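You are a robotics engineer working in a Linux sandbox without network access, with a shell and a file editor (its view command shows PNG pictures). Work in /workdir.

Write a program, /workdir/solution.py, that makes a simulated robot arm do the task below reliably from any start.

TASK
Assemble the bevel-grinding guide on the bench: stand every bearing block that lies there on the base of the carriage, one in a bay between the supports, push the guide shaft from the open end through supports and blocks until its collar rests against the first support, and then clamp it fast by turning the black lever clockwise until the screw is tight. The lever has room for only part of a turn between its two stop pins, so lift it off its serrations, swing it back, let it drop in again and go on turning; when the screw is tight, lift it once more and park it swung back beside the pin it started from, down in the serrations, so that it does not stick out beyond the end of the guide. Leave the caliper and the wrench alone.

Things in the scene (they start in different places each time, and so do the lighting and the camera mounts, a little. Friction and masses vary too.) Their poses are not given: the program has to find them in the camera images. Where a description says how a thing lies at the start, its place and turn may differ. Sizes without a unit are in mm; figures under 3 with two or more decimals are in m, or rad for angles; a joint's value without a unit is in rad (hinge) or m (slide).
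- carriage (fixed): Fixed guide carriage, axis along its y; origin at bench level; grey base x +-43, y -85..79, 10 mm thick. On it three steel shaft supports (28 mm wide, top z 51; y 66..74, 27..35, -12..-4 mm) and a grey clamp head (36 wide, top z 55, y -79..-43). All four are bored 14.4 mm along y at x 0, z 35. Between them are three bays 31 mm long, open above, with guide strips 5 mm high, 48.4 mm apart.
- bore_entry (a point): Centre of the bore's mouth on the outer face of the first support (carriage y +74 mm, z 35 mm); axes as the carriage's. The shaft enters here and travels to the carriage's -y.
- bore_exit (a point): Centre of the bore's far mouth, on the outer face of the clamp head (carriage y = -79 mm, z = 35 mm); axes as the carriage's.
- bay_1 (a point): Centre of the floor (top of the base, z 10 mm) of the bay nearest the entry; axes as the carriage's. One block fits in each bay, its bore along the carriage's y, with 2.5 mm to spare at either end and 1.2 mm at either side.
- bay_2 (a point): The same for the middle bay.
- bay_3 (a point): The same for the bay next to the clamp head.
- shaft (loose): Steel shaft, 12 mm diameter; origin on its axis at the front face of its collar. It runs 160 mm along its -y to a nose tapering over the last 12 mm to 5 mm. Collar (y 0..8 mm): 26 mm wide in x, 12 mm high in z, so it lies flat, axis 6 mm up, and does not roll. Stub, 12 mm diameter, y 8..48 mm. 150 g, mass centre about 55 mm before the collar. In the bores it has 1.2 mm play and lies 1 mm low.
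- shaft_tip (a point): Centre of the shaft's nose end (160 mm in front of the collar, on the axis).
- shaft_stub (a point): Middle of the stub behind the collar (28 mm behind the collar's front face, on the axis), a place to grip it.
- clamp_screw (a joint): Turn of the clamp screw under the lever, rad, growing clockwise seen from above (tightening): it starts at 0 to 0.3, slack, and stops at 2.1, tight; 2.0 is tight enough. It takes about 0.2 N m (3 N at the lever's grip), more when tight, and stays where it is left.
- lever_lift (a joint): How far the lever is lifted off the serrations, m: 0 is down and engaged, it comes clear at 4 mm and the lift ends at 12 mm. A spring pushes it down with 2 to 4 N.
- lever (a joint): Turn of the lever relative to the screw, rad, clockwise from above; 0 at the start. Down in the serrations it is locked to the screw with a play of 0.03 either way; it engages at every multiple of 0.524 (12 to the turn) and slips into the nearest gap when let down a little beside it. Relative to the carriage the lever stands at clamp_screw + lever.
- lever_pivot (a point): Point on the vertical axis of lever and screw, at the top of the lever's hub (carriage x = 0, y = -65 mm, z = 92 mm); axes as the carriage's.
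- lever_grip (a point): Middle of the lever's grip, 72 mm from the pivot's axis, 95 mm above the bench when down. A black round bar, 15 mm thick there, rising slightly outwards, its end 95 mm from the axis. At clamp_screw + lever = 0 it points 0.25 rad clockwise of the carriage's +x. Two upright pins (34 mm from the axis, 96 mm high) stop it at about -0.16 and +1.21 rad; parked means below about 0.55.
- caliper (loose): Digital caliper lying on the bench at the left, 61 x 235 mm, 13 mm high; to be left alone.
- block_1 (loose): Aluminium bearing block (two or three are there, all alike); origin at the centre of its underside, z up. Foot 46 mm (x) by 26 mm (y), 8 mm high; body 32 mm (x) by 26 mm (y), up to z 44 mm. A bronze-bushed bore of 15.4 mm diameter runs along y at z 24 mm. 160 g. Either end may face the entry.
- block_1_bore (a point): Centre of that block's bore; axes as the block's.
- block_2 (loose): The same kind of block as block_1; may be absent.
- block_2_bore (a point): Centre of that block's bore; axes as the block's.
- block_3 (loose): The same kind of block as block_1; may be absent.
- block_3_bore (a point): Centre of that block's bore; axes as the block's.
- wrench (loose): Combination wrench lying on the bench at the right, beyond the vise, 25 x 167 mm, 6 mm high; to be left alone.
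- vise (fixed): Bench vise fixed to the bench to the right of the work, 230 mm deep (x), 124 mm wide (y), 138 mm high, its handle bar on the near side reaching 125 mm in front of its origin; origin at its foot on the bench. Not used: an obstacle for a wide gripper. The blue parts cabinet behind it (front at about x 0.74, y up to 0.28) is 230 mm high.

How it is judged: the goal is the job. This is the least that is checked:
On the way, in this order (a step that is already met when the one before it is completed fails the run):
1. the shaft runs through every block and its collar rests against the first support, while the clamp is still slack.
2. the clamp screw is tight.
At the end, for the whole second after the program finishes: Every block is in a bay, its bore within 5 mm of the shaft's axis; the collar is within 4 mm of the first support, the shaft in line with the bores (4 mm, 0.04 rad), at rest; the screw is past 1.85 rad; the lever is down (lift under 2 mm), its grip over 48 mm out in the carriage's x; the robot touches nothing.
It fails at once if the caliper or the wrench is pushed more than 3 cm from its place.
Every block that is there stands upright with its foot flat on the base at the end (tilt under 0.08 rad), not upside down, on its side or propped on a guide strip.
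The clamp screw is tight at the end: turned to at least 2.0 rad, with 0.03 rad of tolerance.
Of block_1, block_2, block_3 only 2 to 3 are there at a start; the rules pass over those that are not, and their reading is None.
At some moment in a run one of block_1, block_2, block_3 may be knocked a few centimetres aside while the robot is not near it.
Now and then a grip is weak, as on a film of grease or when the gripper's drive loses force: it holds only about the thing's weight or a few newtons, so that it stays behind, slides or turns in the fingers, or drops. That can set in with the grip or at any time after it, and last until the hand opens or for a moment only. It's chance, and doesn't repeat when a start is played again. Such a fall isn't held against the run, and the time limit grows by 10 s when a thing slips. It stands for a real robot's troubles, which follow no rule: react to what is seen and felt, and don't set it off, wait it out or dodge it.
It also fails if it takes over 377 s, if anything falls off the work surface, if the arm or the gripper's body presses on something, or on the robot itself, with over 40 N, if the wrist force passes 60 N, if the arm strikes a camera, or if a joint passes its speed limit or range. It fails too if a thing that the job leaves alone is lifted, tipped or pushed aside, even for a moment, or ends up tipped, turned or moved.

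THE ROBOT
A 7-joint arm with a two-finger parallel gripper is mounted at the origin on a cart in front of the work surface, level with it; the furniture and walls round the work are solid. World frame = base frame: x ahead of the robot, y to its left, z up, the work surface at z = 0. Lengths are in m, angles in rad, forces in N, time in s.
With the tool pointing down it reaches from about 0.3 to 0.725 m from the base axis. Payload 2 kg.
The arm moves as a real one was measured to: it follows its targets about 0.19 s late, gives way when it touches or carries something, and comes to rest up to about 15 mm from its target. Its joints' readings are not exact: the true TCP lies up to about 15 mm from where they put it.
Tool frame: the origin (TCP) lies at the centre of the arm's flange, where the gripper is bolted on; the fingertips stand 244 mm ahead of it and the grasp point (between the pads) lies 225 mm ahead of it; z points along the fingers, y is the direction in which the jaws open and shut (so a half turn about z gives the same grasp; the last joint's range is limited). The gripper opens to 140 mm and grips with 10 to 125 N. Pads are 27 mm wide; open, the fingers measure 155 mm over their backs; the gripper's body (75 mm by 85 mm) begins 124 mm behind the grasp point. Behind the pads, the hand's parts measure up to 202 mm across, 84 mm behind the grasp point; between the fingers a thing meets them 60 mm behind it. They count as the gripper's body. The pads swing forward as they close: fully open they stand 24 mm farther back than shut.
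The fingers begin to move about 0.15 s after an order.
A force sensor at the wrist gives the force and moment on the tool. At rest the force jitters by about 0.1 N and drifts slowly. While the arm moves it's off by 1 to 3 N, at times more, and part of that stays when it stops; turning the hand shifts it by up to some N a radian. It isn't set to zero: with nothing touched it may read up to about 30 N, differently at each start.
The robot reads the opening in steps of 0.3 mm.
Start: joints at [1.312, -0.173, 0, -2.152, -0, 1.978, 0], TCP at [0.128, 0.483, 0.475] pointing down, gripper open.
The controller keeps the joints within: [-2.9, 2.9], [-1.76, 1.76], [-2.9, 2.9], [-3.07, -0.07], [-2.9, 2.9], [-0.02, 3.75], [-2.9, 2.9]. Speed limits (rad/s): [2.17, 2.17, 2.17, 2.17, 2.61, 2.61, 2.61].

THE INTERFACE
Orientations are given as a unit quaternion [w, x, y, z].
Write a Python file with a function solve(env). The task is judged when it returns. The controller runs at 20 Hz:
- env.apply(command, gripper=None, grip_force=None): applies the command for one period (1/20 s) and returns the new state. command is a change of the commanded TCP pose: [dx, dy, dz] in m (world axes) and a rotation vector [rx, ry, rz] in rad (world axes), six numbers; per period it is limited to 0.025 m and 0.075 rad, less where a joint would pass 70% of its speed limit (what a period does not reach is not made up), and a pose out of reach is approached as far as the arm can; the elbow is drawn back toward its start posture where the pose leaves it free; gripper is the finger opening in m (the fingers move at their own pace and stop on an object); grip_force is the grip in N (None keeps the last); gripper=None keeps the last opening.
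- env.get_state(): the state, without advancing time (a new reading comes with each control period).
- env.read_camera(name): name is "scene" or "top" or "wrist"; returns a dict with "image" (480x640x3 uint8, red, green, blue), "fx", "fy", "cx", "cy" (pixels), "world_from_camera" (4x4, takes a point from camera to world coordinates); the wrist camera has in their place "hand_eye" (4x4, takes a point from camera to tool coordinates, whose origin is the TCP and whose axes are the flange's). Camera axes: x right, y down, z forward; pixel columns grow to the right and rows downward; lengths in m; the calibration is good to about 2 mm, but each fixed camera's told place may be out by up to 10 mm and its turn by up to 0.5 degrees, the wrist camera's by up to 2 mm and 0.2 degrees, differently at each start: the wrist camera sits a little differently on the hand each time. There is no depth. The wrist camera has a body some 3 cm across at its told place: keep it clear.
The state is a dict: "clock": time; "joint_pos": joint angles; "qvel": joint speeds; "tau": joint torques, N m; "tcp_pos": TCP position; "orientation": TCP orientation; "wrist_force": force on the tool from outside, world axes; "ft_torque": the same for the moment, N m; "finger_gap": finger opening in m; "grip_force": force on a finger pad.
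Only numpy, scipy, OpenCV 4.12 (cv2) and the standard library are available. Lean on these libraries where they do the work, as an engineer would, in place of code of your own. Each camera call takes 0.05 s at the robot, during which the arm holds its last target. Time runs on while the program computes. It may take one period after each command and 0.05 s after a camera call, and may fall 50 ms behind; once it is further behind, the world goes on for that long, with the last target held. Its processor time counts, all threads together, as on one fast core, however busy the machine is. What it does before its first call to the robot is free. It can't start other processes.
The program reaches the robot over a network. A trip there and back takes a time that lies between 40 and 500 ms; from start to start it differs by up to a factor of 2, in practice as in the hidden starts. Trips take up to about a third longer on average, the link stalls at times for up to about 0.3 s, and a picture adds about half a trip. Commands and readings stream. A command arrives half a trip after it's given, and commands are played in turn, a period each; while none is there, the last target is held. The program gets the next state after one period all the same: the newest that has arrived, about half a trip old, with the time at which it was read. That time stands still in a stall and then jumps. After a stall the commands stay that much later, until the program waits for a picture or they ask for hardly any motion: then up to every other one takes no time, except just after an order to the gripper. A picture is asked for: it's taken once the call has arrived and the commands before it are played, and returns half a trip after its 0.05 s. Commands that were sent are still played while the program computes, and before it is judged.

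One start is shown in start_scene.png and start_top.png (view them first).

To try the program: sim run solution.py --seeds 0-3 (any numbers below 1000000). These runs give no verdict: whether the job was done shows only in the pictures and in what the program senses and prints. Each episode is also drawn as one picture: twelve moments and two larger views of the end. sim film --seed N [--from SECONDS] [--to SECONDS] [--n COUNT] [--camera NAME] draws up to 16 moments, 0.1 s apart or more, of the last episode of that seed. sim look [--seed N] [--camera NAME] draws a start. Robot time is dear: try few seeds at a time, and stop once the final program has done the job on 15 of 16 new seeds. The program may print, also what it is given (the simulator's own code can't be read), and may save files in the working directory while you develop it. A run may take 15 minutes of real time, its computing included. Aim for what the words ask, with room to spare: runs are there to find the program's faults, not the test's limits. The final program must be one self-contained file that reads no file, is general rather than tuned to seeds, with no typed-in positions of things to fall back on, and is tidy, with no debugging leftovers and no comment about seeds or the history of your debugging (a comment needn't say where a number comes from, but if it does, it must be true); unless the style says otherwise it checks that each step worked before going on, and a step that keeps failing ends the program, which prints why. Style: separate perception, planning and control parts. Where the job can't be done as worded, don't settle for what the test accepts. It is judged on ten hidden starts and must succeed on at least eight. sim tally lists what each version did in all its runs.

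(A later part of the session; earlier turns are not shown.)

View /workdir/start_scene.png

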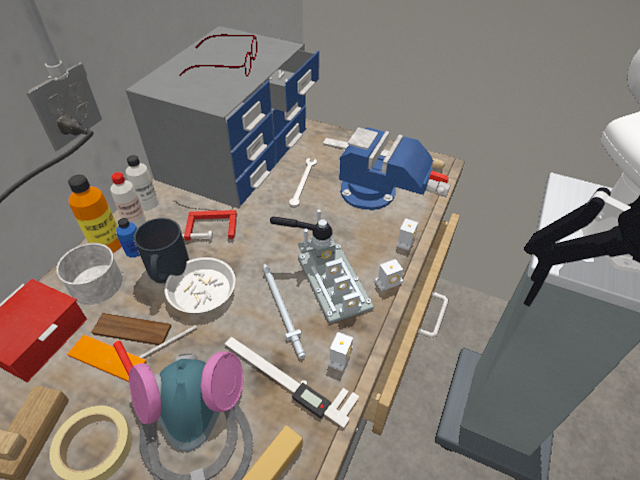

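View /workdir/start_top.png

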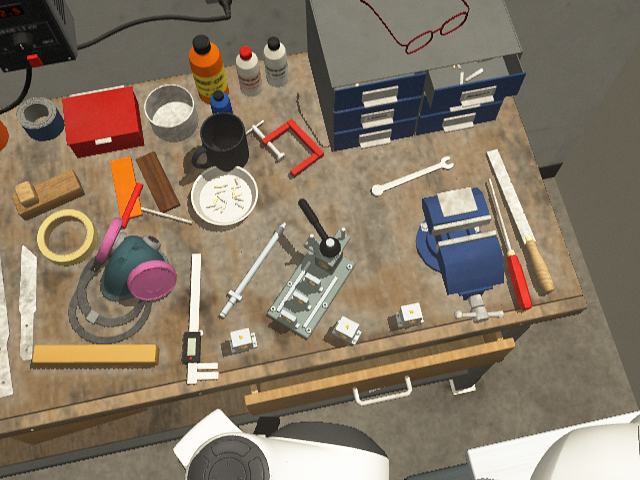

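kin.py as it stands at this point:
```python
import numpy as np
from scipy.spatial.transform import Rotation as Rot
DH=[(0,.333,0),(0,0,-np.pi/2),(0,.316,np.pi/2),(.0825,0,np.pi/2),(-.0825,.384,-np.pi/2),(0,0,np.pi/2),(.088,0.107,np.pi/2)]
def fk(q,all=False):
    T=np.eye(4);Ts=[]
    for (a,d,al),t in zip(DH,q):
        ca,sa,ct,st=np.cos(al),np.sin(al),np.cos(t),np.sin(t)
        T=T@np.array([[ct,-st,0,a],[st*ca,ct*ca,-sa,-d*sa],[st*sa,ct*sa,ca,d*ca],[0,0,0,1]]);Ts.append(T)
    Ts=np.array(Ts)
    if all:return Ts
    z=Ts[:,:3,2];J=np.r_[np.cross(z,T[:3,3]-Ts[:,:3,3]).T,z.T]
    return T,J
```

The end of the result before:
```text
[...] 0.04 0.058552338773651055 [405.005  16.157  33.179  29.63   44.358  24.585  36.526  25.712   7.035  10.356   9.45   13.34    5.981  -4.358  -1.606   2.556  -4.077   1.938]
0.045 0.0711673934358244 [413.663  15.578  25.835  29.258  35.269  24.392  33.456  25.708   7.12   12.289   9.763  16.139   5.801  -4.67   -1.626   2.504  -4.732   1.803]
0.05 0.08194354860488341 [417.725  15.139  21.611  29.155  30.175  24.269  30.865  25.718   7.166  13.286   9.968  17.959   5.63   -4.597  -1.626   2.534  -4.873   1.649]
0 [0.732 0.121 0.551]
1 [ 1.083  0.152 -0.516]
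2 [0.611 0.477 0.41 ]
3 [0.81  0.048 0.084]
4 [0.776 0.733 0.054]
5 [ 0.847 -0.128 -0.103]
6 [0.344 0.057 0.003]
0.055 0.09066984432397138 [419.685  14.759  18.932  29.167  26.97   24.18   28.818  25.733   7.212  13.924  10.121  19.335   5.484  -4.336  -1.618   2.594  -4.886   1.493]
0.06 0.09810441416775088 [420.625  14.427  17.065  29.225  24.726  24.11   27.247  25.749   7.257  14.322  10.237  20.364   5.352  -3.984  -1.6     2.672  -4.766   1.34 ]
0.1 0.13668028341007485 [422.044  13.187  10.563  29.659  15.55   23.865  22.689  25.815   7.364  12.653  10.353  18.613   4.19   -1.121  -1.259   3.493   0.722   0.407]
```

```bash
cd /workdir; cat > fake.py <<'E'
import numpy as np
from kin import *
KQ=np.diag([40,30,50,25,35,25,10.]);KX=np.diag([400]*3+[15.]*3);DQ=np.diag([4,6,5,5,3,2,1.]);DX=np.diag([37]*3+[2.]*3)
ms=[4.97,.647,3.23,3.59,1.23,1.67,1.9];cs=[(0,0,-.05),(0,-.03,0),(.03,.04,-.07),(-.05,.1,.03),(-.01,.04,-.04),(.06,-.01,-.01),(0,0,.04)]
def mass(q):
    Ts=fk(q,True);M=np.eye(7)*.1
    for l in range(7):
        c=Ts[l,:3,:3]@cs[l]+Ts[l,:3,3];z=Ts[:,:3,2].copy();z[l+1:]=0;Jv=np.cross(z,c-Ts[:,:3,3]);M+=ms[l]*Jv@Jv.T+.01*z@z.T
    return M
class Fake:
    def __init__(s,q,f=None,b=None,lag=6):
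        s.q=np.array(q,float);s.qd=s.q.copy();s.v=np.zeros(7);s.T=fk(s.q)[0];s.t=0
        s.f=np.array([.68,1.08,.52,.81,.45,.42,.33]) if f is None else f;s.b=np.zeros(7) if b is None else b
        s.buf=[s.st()]*(lag+1);s.F=np.zeros(6)
    def st(s):
        T=fk(s.q)[0];return dict(clock=s.t,joint_pos=s.q.copy(),qvel=s.v.copy(),tcp_pos=T[:3,3],orientation=Rot.from_matrix(T[:3,:3]).as_quat(scalar_first=True),wrist_force=np.zeros(3),ft_torque=np.zeros(3),finger_gap=.14,grip_force=0)
    def get_state(s):return s.buf[0]
    def apply(s,c,gripper=None,grip_force=None):
        s.T[:3,3]+=c[:3];s.T[:3,:3]=Rot.from_rotvec(c[3:]).as_matrix()@s.T[:3,:3]
        q0=s.qd.copy();T,J=fk(s.qd);Ji=np.linalg.pinv(J);s.qd=s.qd-.038*(np.eye(7)-Ji@J)[:,2]*s.qd[2]
        for it in range(2):
            T,J=fk(s.qd);s.qd=s.qd+Ji@np.r_[s.T[:3,3]-T[:3,3],Rot.from_matrix(s.T[:3,:3]@T[:3,:3].T).as_rotvec()]
        T,J=fk(s.q);K=KQ+J.T@KX@J;D=DQ+J.T@DX@J;M=mass(s.q);n=5;h=.05/n;A=M+h*D
        for i in range(n):
            qd=q0+(s.qd-q0)*(i+1)/n;r=M@s.v+h*(K@(qd-s.q)-s.b+J.T@s.F);v=s.v.copy()
            for it in range(8):
                for j in range(7):
                    x=r[j]-A[j]@v+A[j,j]*v[j];v[j]=np.sign(x)*max(abs(x)-h*s.f[j],0)/A[j,j]
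            s.v=v;s.q=s.q+h*v
        s.t+=.05;s.buf=s.buf[1:]+[s.st()];return s.buf[0]
if __name__=='__main__':
    import pickle,v
    src=open('ident.py').read().split('def grav')[0];exec(src)
    qd=ik(.038);net=[]
    for i in range(len(log)):
        T,J=fk(q[i]);net.append((KQ+J.T@KX@J)@(qd[max(i-7,0)]-q[i])-(DQ+J.T@DX@J)@qv[i])
    net=np.array(net);P=np.array([np.r_[l[0],l[1]] for l in log])
    slow=np.array([np.abs(P[i]-P[max(i-11,0)]).max()<.011 for i in range(len(P))])
    t=np.arange(len(log))*.05
    v.plot(t,[('j%d'%(j+1),np.c_[net[:,j]*slow,np.clip(qv[:,j]*10,-.2,.2)]) for j in range(7)],H=220)
E
python3 fake.py
```

View /workdir/p.png

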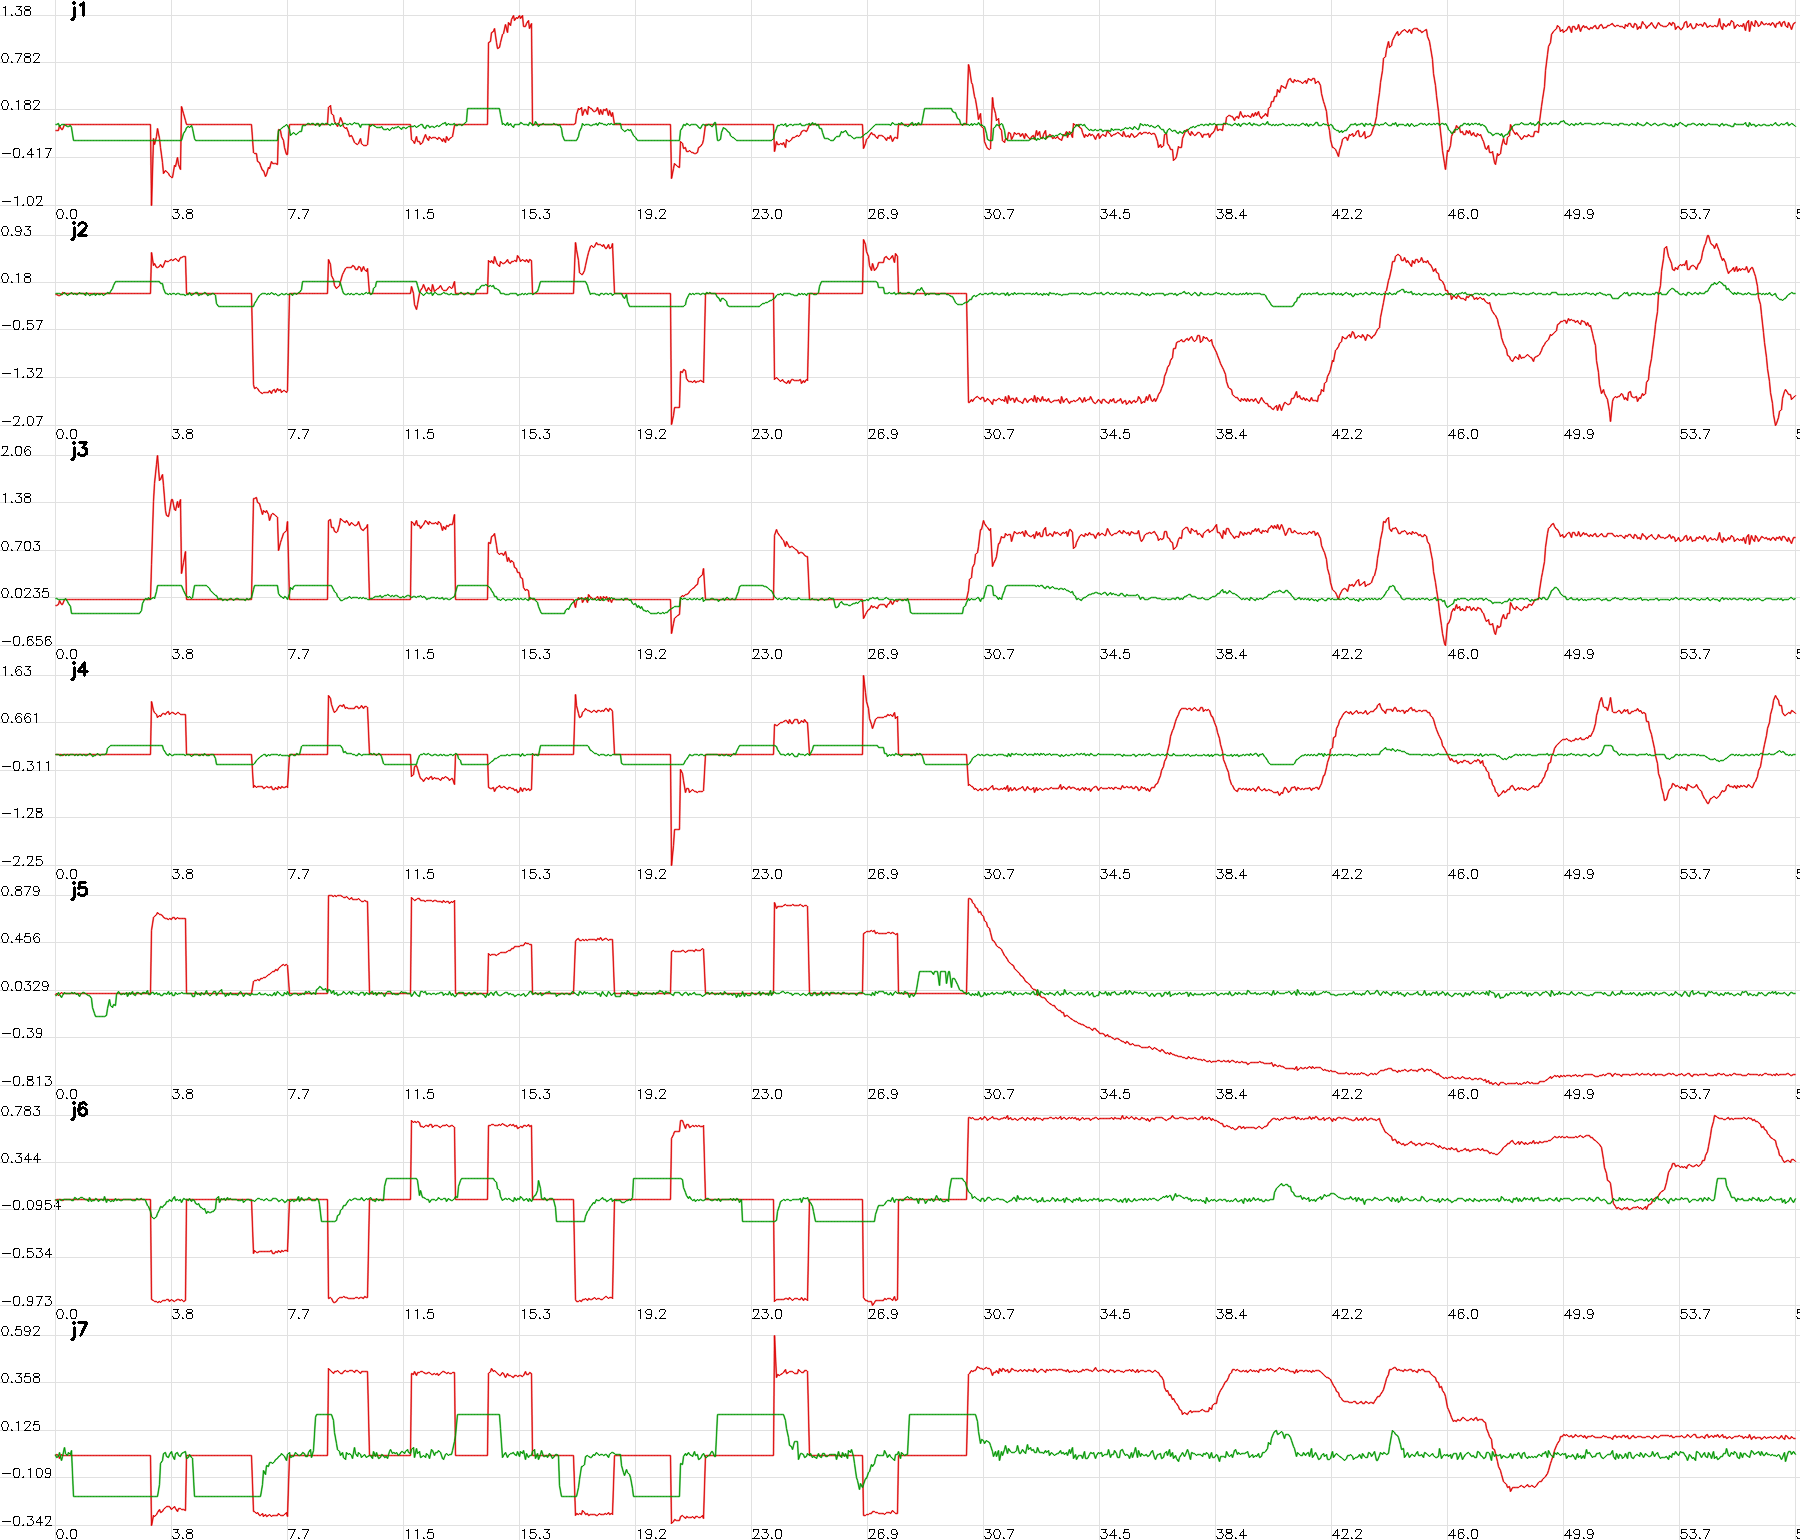

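```bash
cd /workdir; cat > sv.py <<'E'
import os;os.environ['OPENBLAS_NUM_THREADS']='1'
from fake import *
import sys,itertools
from multiprocessing import Pool
F0=np.array([.7,1.05,.52,.8,.81,.83,.35]);B0=np.array([.55,-.55,.42,.1,.03,-.1,.06])
def diff(A,B):return np.r_[A[:3,3]-B[:3,3],Rot.from_matrix(A[:3,:3]@B[:3,:3].T).as_rotvec()]
def add(A,d):
    A=A.copy();A[:3,3]+=d[:3];A[:3,:3]=Rot.from_rotvec(d[3:]).as_matrix()@A[:3,:3];return A
G=np.eye(4);G[2,3]=.24
class S:
    def __init__(s,env,P):
        s.env=env;s.P=P;s.st=env.get_state();s.ref=fk(s.st['joint_pos'])[0];s.cmd=s.ref.copy();s.h=[s.ref]*20;s.s=np.zeros(7);s.b=np.zeros(7);s.n=0;s.err=[]
    def tick(s,ref):
        P=s.P;q=s.st['joint_pos'];T,J=fk(q);K=KQ+J.T@KX@J;Ji=np.linalg.pinv(J)
        es=np.array([diff(h,T) for h in s.h[-14:-5]]);w=np.r_[1,1,1,.25,.25,.25]
        a=es[:-1];d=es[1:]-a;u=np.clip(-((a*d*w*w).sum(1))/((d*d*w*w).sum(1)+1e-15),0,1);es=a+u[:,None]*d
        e=es[np.argmin(((es*w)**2).sum(1))];eq=Ji@e;vq=Ji@diff(ref,s.ref)
        dead=np.array([1,1,1,1.5,4,4,10])*P['dead']
        ed=np.sign(eq)*np.maximum(abs(eq)-dead,0)
        s.s=np.clip(s.s+vq/P['ev']+np.clip(ed/P['ee'],-P['rate'],P['rate']),-1,1)
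        s.b+=P['ki']*.05*(K@(ed if P['ed'] else eq))
        tq=B0+P['fr']*F0*s.s+s.b+P['di']*F0*[1,1,-1,-1][s.n%4];s.n+=1
        cmd=add(ref,J@np.linalg.solve(K,tq)+P['kp']*e)
        s.st=s.env.apply(diff(cmd,s.cmd));s.cmd=cmd;s.ref=ref;s.h.append(ref)
        s.err.append(diff(fk(s.env.q)[0]@G,ref@G))
    def move(s,d,T):
        r=s.ref;n=int(T*20)
        for i in range(1,n+1):u=i/n;s.tick(add(r,np.array(d)*u*u*(3-2*u)))
def run(a):
    P,seed=a;r=np.random.default_rng(seed)
    env=Fake([.6,.3,0,-2.1,0,2.4,-1.5],F0*r.uniform(.8,1.2,7),B0+r.normal(0,.1,7),lag=r.integers(4,9));s=S(env,P);Z=np.zeros(6)
    s.move(np.r_[r.normal(0,.05,2),0.03,0,0,r.normal(0,.4)],2);s.move(Z,1.5);e1=s.err[-1]
    s.move(np.r_[r.normal(0,.002,2),0,0,0,r.normal(0,.01)],.4);s.move(Z,1.5);e2=s.err[-1]
    s.move([0,0,-.05,0,0,0],2.5);E=np.array(s.err[-45:]);e3=abs(E).max(0);e4=E[-6]
    n=np.linalg.norm
    return [n(e1[:3]),n(e1[3:]),n(e2[:3]),n(e2[3:]),n(e3[:2]),n(e4[:2]),n(e4[3:])]
if __name__=='__main__':
    np.set_printoptions(precision=2,suppress=True,linewidth=170)
    base=dict(dead=2e-4,ev=3e-4,ee=2e-3,rate=.4,ki=1.,ed=0,fr=.8,di=0,kp=0)
    with Pool(4) as p:
        for ch in eval(sys.argv[1]):
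            R=np.array(p.map(run,[({**base,**ch},i) for i in range(16)]))*1e3;print(R.mean(0),R.max(0),ch)
E
time python3 sv.py "[dict(fr=0),{},dict(fr=.6),dict(fr=.7),dict(fr=.9),dict(ki=.5),dict(ki=1.5),dict(ee=6e-3),dict(ee=5e-4),dict(ed=1),dict(kp=.3),dict(rate=.15),dict(ev=1e-3),dict(fr=0,di=1),dict(fr=0,di=1.3),dict(fr=0,di=1.7),dict(fr=.2,di=.9)]"
```

```text
[1.32 3.52 1.34 2.83 8.69 1.71 7.9 ] [ 2.63  6.21  3.12 10.56 12.17  2.74 12.39] {'fr': 0}
[0.78 1.63 1.01 2.43 2.77 0.82 1.87] [1.74 3.44 2.67 5.83 4.53 2.22 4.5 ] {}
[0.73 1.29 1.07 2.43 4.15 0.57 2.11] [2.02 3.03 2.15 8.26 6.18 1.91 3.6 ] {'fr': 0.6}
[0.68 1.35 1.13 2.66 3.33 0.66 2.2 ] [1.79 2.65 2.82 5.79 4.88 2.73 4.29] {'fr': 0.7}
[0.8  2.24 0.82 1.83 2.12 0.81 1.57] [1.52 4.49 1.73 4.78 3.58 2.04 3.58] {'fr': 0.9}
[0.78 2.59 0.99 3.03 2.69 1.01 3.76] [1.61 5.12 2.35 6.57 4.63 1.98 6.17] {'ki': 0.5}
[0.79 1.96 0.98 2.04 2.57 0.93 2.53] [1.38 4.5  2.77 3.45 4.36 1.97 5.36] {'ki': 1.5}
[0.76 1.45 0.99 2.33 2.48 0.42 2.04] [1.75 4.45 2.31 5.02 4.29 1.58 7.52] {'ee': 0.006}
[0.7  1.68 0.96 2.51 2.65 0.76 2.1 ] [1.62 4.3  2.49 6.05 4.19 2.36 4.58] {'ee': 0.0005}
[0.76 2.47 1.08 3.03 2.76 0.72 2.45] [1.9  5.08 3.46 5.42 4.2  1.96 4.71] {'ed': 1}
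[0.64 1.5  0.97 2.23 2.66 0.61 2.36] [1.24 3.48 3.17 6.81 4.3  2.96 6.06] {'kp': 0.3}
[0.8  1.57 1.14 2.5  2.68 0.73 2.39] [1.71 4.55 2.6  6.19 4.33 2.3  5.8 ] {'rate': 0.15}
[0.75 1.58 1.04 2.36 2.59 0.8  1.99] [1.67 3.28 2.56 4.25 4.65 2.55 4.2 ] {'ev': 0.001}
[2.23 5.57 0.98 2.52 4.54 1.64 1.84] [ 3.7  10.57  2.05  5.04  5.84  3.36  4.1 ] {'fr': 0, 'di': 1}
[1.94 4.22 0.51 1.3  4.59 1.8  1.9 ] [3.47 9.39 1.41 2.18 5.8  2.79 3.31] {'fr': 0, 'di': 1.3}
[1.57 4.04 0.91 2.87 3.75 1.77 3.2 ] [3.78 5.8  1.67 3.52 4.28 2.11 3.93] {'fr': 0, 'di': 1.7}
[1.59 3.85 0.89 2.02 4.34 1.46 2.1 ] [2.57 7.3  1.66 3.45 5.63 2.61 3.25] {'fr': 0.2, 'di': 0.9}

real	0m41.222s
user	2m30.800s
sys	0m0.124s
```

```bash
cd /workdir; sed -i "s/tq=B0+/tq=P['dv']*(DQ+J.T@DX@J)@vq*20+B0+/; s/base=dict(dead=2e-4,ev=3e-4,ee=2e-3/base=dict(dv=0,lo=5,dead=2e-4,ev=3e-4,ee=5e-3/; s/s.h\[-14:-5\]/s.h[-14:-P['lo']]/" sv.py; python3 sv.py "[dict(ev=5e-5),dict(dv=1,lo=3),dict(dv=1,lo=3,fr=1),dict(fr=1),dict(fr=1,kp=.3),dict(fr=.9,kp=.3),dict(fr=.9,kp=.5,ki=1.4),dict(fr=.9,kp=.3,ki=1.4),dict(fr=.9,kp=.3,dv=.7,lo=3),dict(fr=.9,kp=.3,dead=0),dict(fr=1,kp=.3,dead=0,ee=1e-2),dict(fr=1,kp=.3,dead=1e-4,ee=3e-3,rate=.12),dict(fr=.9,kp=.3,dead=1e-4,ee=2e-3,rate=.15,ev=1e-4)]"
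```

```text
[0.75 1.45 0.96 2.45 2.38 0.42 2.13] [1.73 3.88 2.37 4.91 4.22 2.23 5.4 ] {'ev': 5e-05}
[0.74 1.87 0.93 2.14 2.22 0.53 1.82] [1.69 4.98 1.97 4.52 4.15 1.51 5.79] {'dv': 1, 'lo': 3}
[1.15 2.59 1.3  3.01 1.98 0.77 2.56] [2.97 4.51 2.71 6.04 4.09 2.04 7.94] {'dv': 1, 'lo': 3, 'fr': 1}
[1.09 2.61 1.14 2.38 1.94 0.86 2.49] [2.03 4.58 2.5  5.4  4.13 2.03 7.48] {'fr': 1}
[0.87 1.97 1.39 3.2  2.18 0.89 2.46] [1.63 5.12 3.03 8.49 5.14 3.   9.34] {'fr': 1, 'kp': 0.3}
[0.54 1.76 0.76 1.8  1.91 0.57 1.92] [1.05 4.14 2.34 3.97 4.49 2.85 7.24] {'fr': 0.9, 'kp': 0.3}
[0.76 1.5  1.21 2.18 2.32 1.05 2.78] [1.62 3.18 3.42 6.13 5.39 4.82 9.8 ] {'fr': 0.9, 'kp': 0.5, 'ki': 1.4}
[0.71 1.76 0.98 2.11 2.21 0.58 3.01] [ 1.4   3.66  2.36  5.22  4.35  1.9  11.01] {'fr': 0.9, 'kp': 0.3, 'ki': 1.4}
[0.69 1.98 0.93 2.08 2.08 0.52 1.92] [1.39 6.6  3.02 5.27 4.34 2.37 4.  ] {'fr': 0.9, 'kp': 0.3, 'dv': 0.7, 'lo': 3}
[0.58 1.62 1.06 2.57 2.11 0.59 1.92] [1.27 4.68 3.55 5.35 4.62 2.64 4.76] {'fr': 0.9, 'kp': 0.3, 'dead': 0}
[0.96 1.87 1.17 3.51 1.98 0.99 3.29] [1.78 4.49 2.32 8.08 4.68 2.93 8.18] {'fr': 1, 'kp': 0.3, 'dead': 0, 'ee': 0.01}
[1.25 2.56 1.37 3.7  2.09 1.04 3.48] [2.16 7.08 3.73 8.58 3.94 2.   8.45] {'fr': 1, 'kp': 0.3, 'dead': 0.0001, 'ee': 0.003, 'rate': 0.12}
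[0.57 1.94 0.8  2.24 1.98 0.52 1.92] [1.13 4.25 1.56 9.66 3.63 1.9  3.33] {'fr': 0.9, 'kp': 0.3, 'dead': 0.0001, 'ee': 0.002, 'rate': 0.15, 'ev': 0.0001}
```

```bash
cd /workdir; cat > lm.py <<'E'
import pickle,v,cv2,numpy as np
from kin import *
from scipy.optimize import least_squares
from scipy import ndimage as ni
np.set_printoptions(precision=2,suppress=True,linewidth=150)
log,pics=pickle.load(open('d/p1_75911.pkl','rb'))
W=[p for p in pics if p['name']=='wrist']
def sockets(im,r):
    g=np.log(im.astype('f').mean(2)+5);n=int(np.ceil(1.7*r));y,x=np.mgrid[-n:n+1,-n:n+1];d=np.hypot(x,y)
    t=np.clip((d-r)/1.2+.5,0,1);w=np.clip(1.7*r-d+.5,0,1);w/=w.sum();t=t-(t*w).sum();t/=np.sqrt((t*t*w).sum())
    f=lambda a,k:cv2.filter2D(a,-1,k)
    g=g.astype('d');c=f(g,t*w);s=c/np.sqrt(np.maximum(f(g*g,w)-f(g,w)**2,0)+.08**2)
    ys,xs=np.nonzero((s>.7)&(s==ni.maximum_filter(s,5)));o=[]
    for y,x in zip(ys,xs):
        if 3<y<476 and 3<x<636:
            p=lambda a:.5*(a[0]-a[2])/(a[0]-2*a[1]+a[2]);o.append((x+p(s[y,x-1:x+2]),y+p(s[y-1:y+2,x]),s[y,x]))
    return np.array(o).reshape(-1,3)
def T6(x):
    T=np.eye(4);T[:3,:3]=Rot.from_rotvec(x[3:]).as_matrix();T[:3,3]=x[:3];return T
def proj(p,T,X,k=1):
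    P=(X-T[:3,3])@T[:3,:3];return P[:,:2]/P[:,2:]*p['fx']*k+[p['cx'],p['cy']]
def back(p,T,uv,z):
    d=np.c_[(np.atleast_2d(uv)-[p['cx'],p['cy']])/p['fx'],np.ones(len(np.atleast_2d(uv)))]@T[:3,:3].T;return T[:3,3]+d*((z-T[2,3])/d[:,2:])
if __name__=='__main__':
  for p in W[:12]:
    T=fk(p['state']['joint_pos'])[0]@p['hand_eye'];S=sockets(p['image'],.002*p['fx']/T[2,3])
    print(np.c_[back(p,T,S[:,:2],.012)[:,:2]*1e3,S[:,2]*100].round().astype(int).tolist())
  def chroma(im):
    f=cv2.GaussianBlur(im.astype('f'),(0,0),.7)+5;c=np.log(f[...,0]/f[...,2]);return cv2.applyColorMap(np.clip((c+.2)*300,0,255).astype('u1'),cv2.COLORMAP_TURBO)[...,::-1]
  v.mont([chroma(W[i]['image']) for i in (0,3,5)]+[chroma(cv2.imread(f'pics/look_{i}.png')[...,::-1]) for i in range(1,7)],3)
E
python3 lm.py
```

View /workdir/m.png

```text
[[409, 266, 81], [423, 269, 77], [535, 261, 94], [380, 306, 77], [394, 304, 79], [477, 324, 89], [439, 363, 94], [532, 375, 82], [494, 415, 87], [408, 533, 73], [664, 540, 76]]
[[533, 261, 88], [431, 230, 81], [417, 227, 77], [530, 374, 88], [475, 323, 90], [493, 414, 87], [393, 303, 76], [398, 315, 72], [438, 363, 91], [379, 304, 75], [391, 527, 72]]
[[725, 471, 73], [688, 439, 71], [533, 260, 91], [713, 484, 78], [690, 491, 72], [663, 539, 73], [530, 374, 89], [475, 323, 87], [409, 265, 75], [492, 414, 90], [393, 303, 72], [438, 363, 83], [379, 305, 75], [399, 331, 71], [402, 494, 73], [409, 532, 71], [392, 530, 73]]
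[[530, 261, 71], [527, 375, 93], [472, 324, 94], [420, 269, 73], [406, 266, 71], [489, 415, 93], [435, 363, 94], [509, 481, 71], [399, 494, 71]]
[[528, 376, 87], [472, 325, 84], [419, 270, 74], [490, 416, 95], [435, 365, 92], [509, 472, 71], [394, 344, 71], [397, 497, 73], [388, 532, 78]]
[[723, 485, 72], [710, 485, 75], [526, 374, 88], [660, 540, 72], [472, 323, 92], [489, 414, 81], [435, 363, 94], [529, 485, 72]]
[[531, 264, 82], [427, 233, 76], [413, 229, 75], [527, 379, 86], [472, 327, 89], [489, 419, 93], [389, 306, 71], [434, 367, 92], [375, 307, 72]]
[[406, 267, 74], [377, 307, 75], [391, 305, 74], [475, 326, 93], [437, 366, 83], [530, 378, 87], [492, 418, 83]]
[[407, 265, 76], [421, 268, 76], [378, 305, 76], [392, 303, 74], [399, 331, 73], [532, 261, 87], [474, 323, 87], [437, 363, 90], [529, 374, 91], [491, 414, 95], [390, 527, 74]]
[[348, 317, 74], [528, 482, 72], [436, 361, 93], [490, 413, 87], [407, 264, 71], [420, 267, 70], [473, 322, 95], [528, 373, 94], [532, 259, 89]]
[[348, 318, 83], [436, 361, 88], [491, 412, 93], [407, 264, 70], [421, 267, 73], [473, 321, 93], [528, 373, 90]]
[[348, 317, 76], [436, 361, 90], [491, 412, 94], [407, 264, 70], [473, 321, 92], [528, 373, 91], [685, 490, 71], [711, 469, 70]]
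```

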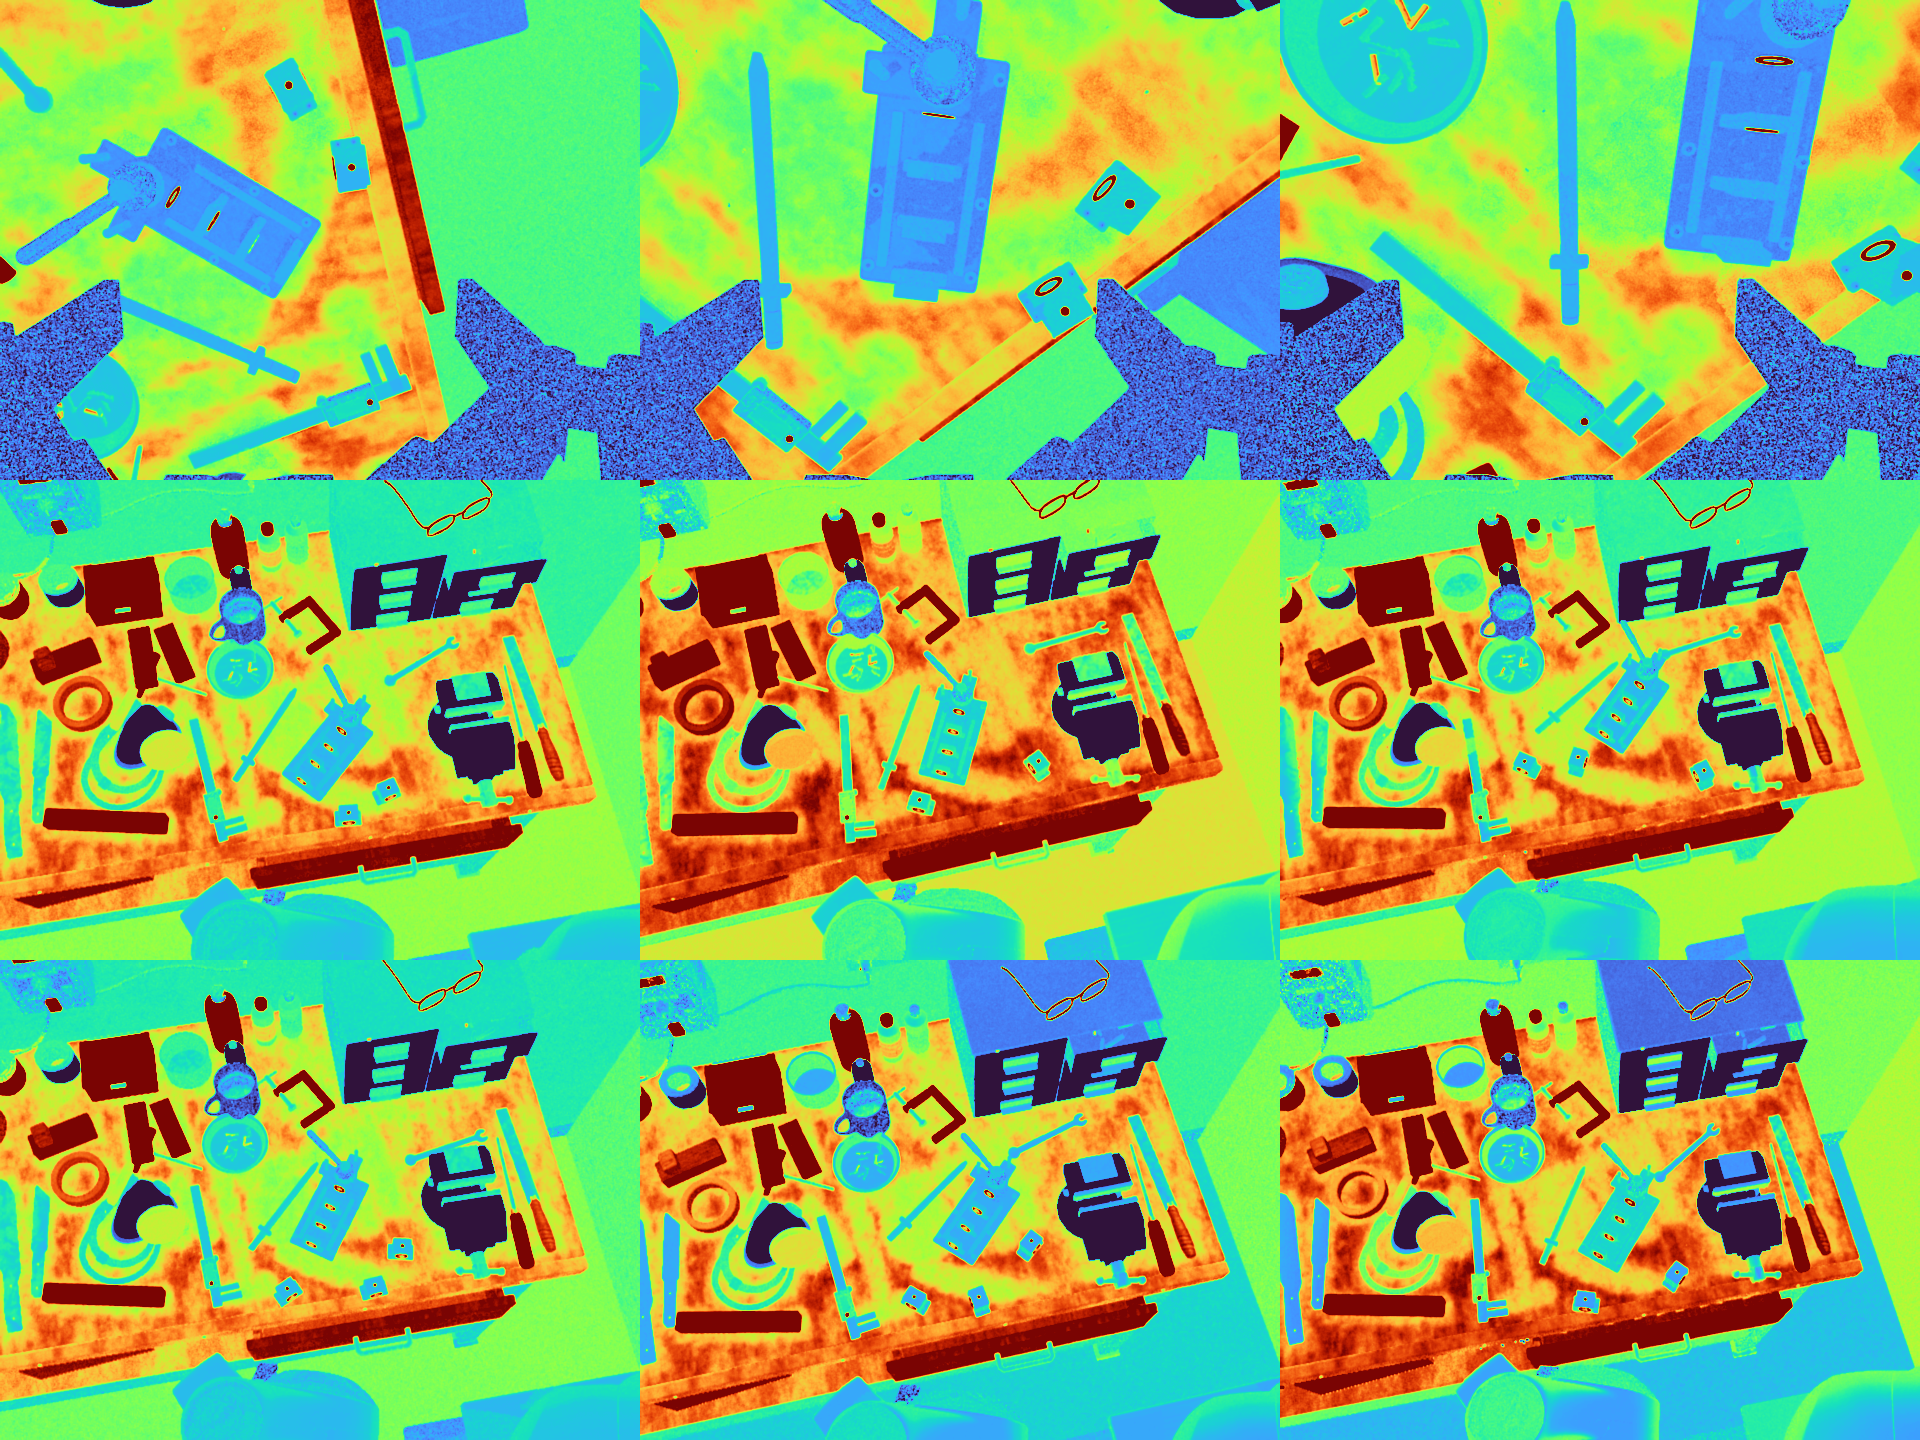

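```bash
cd /workdir; cat > ba.py <<'E'
from lm import *
X0=np.array([[491,414,12],[437,363,12],[529,374,12],[474,323,12],[532,261,12]])*1e-3
obs=[]
for i,p in enumerate(W):
    T=fk(p['state']['joint_pos'])[0]@p['hand_eye'];S=sockets(p['image'],.002*p['fx']/T[2,3]);B=back(p,T,S[:,:2],.012)
    d=np.linalg.norm(B[:,None]-X0,axis=2);a,b=np.nonzero((d<.008)&(S[:,2:]>.8));o=[b,S[a,:2]]
    f=p['image'].astype('f')+5;c=np.log(f[...,0]/f[...,2]);n,l,st,ce=cv2.connectedComponentsWithStats((c>.65).astype('u1'))
    for k in range(1,n):
        if 25<st[k,4]<200 and st[k,4]>.65*max(st[k,2],st[k,3])**2:
            x=back(p,T,ce[k],.046)[0]
            for m,c0 in enumerate([(.418,.248),(.386,.324)]):
                if np.linalg.norm(x[:2]-c0)<.008:o=[np.r_[o[0],5+m],np.r_[o[1],ce[k][None]]]
    obs.append(o)
X0=np.r_[X0,[[.418,.248,.046],[.386,.324,.046]]]
def cam(x,p):return fk(p['state']['joint_pos']+x[21:28])[0]@p['hand_eye']@T6(x[28:34])
def pr(x,p,X):
    T=cam(x,p);P=(X-T[:3,3])@T[:3,:3];u=P[:,:2]/P[:,2:];u=u*(1+x[34]+x[35]*(u*u).sum(1,keepdims=True));return u*p['fx']+[p['cx'],p['cy']]+x[36:38]
def res(x,sf,raw=False):
    X=X0+x[:21].reshape(7,3);r=[(pr(x,p,X[o[0]])-o[1]) for p,o in zip(W,obs)]
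    if raw:return r
    return np.r_[np.vstack(r).ravel()/.2,x[21:28]/.008,x[28:31]/.0015,x[31:34]/.003,x[2:15:3]/.0001,x[34]/sf[0],x[35]/sf[1],x[36:38]/sf[2]]
for sf in ((1e-6,1e-6,1e-6),(.01,1e-6,1e-6),(.01,.1,1e-6),(.01,.1,3)):
    x=least_squares(res,np.zeros(38),args=(sf,),x_scale='jac').x;r=res(x,sf,1);X=X0+x[:21].reshape(7,3)
    print('rms',np.vstack(r).std(),np.array([np.sqrt((a**2).mean()) for a in r]),'\ndq',x[21:28]*1e3,'he',x[28:34]*1e3,'f,k',x[34:36]*100,x[36:])
    ex=X[0]-X[1]+X[2]-X[3];ex[2]=0;ex/=np.linalg.norm(ex);R=np.c_[ex,np.cross([0,0,1],ex),[0,0,1]];o=X[:2].mean(0);o[2]=0;print(((X-o)@R*1e3).round(1).tolist())
out=[]
for k,z in ((9,.010),(9,.051),(8,.010),(3,.093)):
    xs=np.arange(-.06,.1,.0003);ys=np.arange(.03,-.19,-.0003);a,b=np.meshgrid(xs,ys);P=np.c_[a.ravel(),b.ravel(),0*a.ravel()+z]@R.T+o
    uv=pr(x,W[k],P).reshape(*a.shape,2).astype('f');im=cv2.remap(W[k]['image'],uv,None,cv2.INTER_CUBIC)
    for g in np.arange(-6,10):
        for h in np.arange(-19,3):cv2.circle(im,(round((g*.01+.06)/.0003),round((.03-h*.01)/.0003)),2 if g%5==0 and h%5==0 else 1,(255,0,0),-1)
    out.append(cv2.resize(im,None,fx=1.4,fy=1.4))
v.mont(out,2)
pickle.dump((x,R,o),open('d/ba.pkl','wb'))
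E
python3 ba.py
```

View /workdir/m.png

```text
rms 0.08902346099809061 [0.1  0.04 0.12 0.07 0.14 0.13 0.08 0.14 0.09 0.18 0.08 0.04 0.07 0.07 0.05 0.07 0.05 0.05 0.06 0.06 0.04 0.06 0.05 0.05] 
dq [ -0.     3.23   0.04  -2.35  18.08 -12.5   -6.51] he [-1.34  0.06  0.33  1.38  3.1   0.09] f,k [-0.  0.] [-0.  0.]
[[37.1, -0.0, 12.0], [-37.1, 0.0, 12.0], [37.1, -54.0, 11.9], [-37.0, -54.1, 12.0], [-37.0, -138.2, 12.0], [-128.6, -71.0, 43.6], [-100.2, 5.7, 43.5]]
rms 0.08797715086403325 [0.1  0.04 0.1  0.07 0.14 0.14 0.1  0.13 0.09 0.18 0.08 0.04 0.07 0.07 0.05 0.07 0.05 0.05 0.06 0.06 0.04 0.06 0.05 0.05] 
dq [  0.     3.2   -0.01  -2.46  18.16 -12.4   -6.56] he [-1.39  0.08  0.69  1.41  3.24  0.12] f,k [-0.13  0.  ] [-0.  0.]
[[37.1, -0.0, 12.0], [-37.1, 0.0, 12.0], [37.1, -54.1, 11.9], [-37.0, -54.1, 12.0], [-37.0, -138.2, 12.0], [-128.6, -71.0, 43.6], [-100.2, 5.7, 43.5]]
rms 0.0879234805299351 [0.1  0.04 0.11 0.07 0.14 0.13 0.1  0.13 0.09 0.18 0.08 0.04 0.07 0.07 0.05 0.07 0.05 0.05 0.06 0.06 0.04 0.06 0.05 0.05] 
dq [  0.     3.16  -0.03  -2.4   18.14 -12.44  -6.53] he [-1.38  0.07  0.62  1.4   3.21  0.12] f,k [-0.1   0.06] [-0.  0.]
[[37.1, -0.0, 12.0], [-37.1, 0.0, 12.1], [37.1, -54.1, 11.9], [-37.0, -54.1, 12.0], [-37.0, -138.2, 12.0], [-128.6, -71.0, 43.6], [-100.2, 5.7, 43.5]]
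rms 0.08502489704685766 [0.1  0.05 0.1  0.08 0.11 0.1  0.09 0.15 0.09 0.17 0.08 0.04 0.07 0.07 0.06 0.08 0.05 0.05 0.06 0.06 0.05 0.06 0.05 0.05] 
dq [  0.     3.63  -0.41  -3.39  18.16 -11.49  -6.19] he [-1.67  0.21  0.35  1.03  2.44  0.08] f,k [-0.23  0.04] [-0.8   0.19]
[[37.1, -0.0, 12.0], [-37.1, 0.0, 12.0], [37.1, -54.1, 11.9], [-37.0, -54.1, 12.0], [-37.0, -138.2, 12.0], [-128.6, -71.0, 43.7], [-100.2, 5.7, 43.5]]
```

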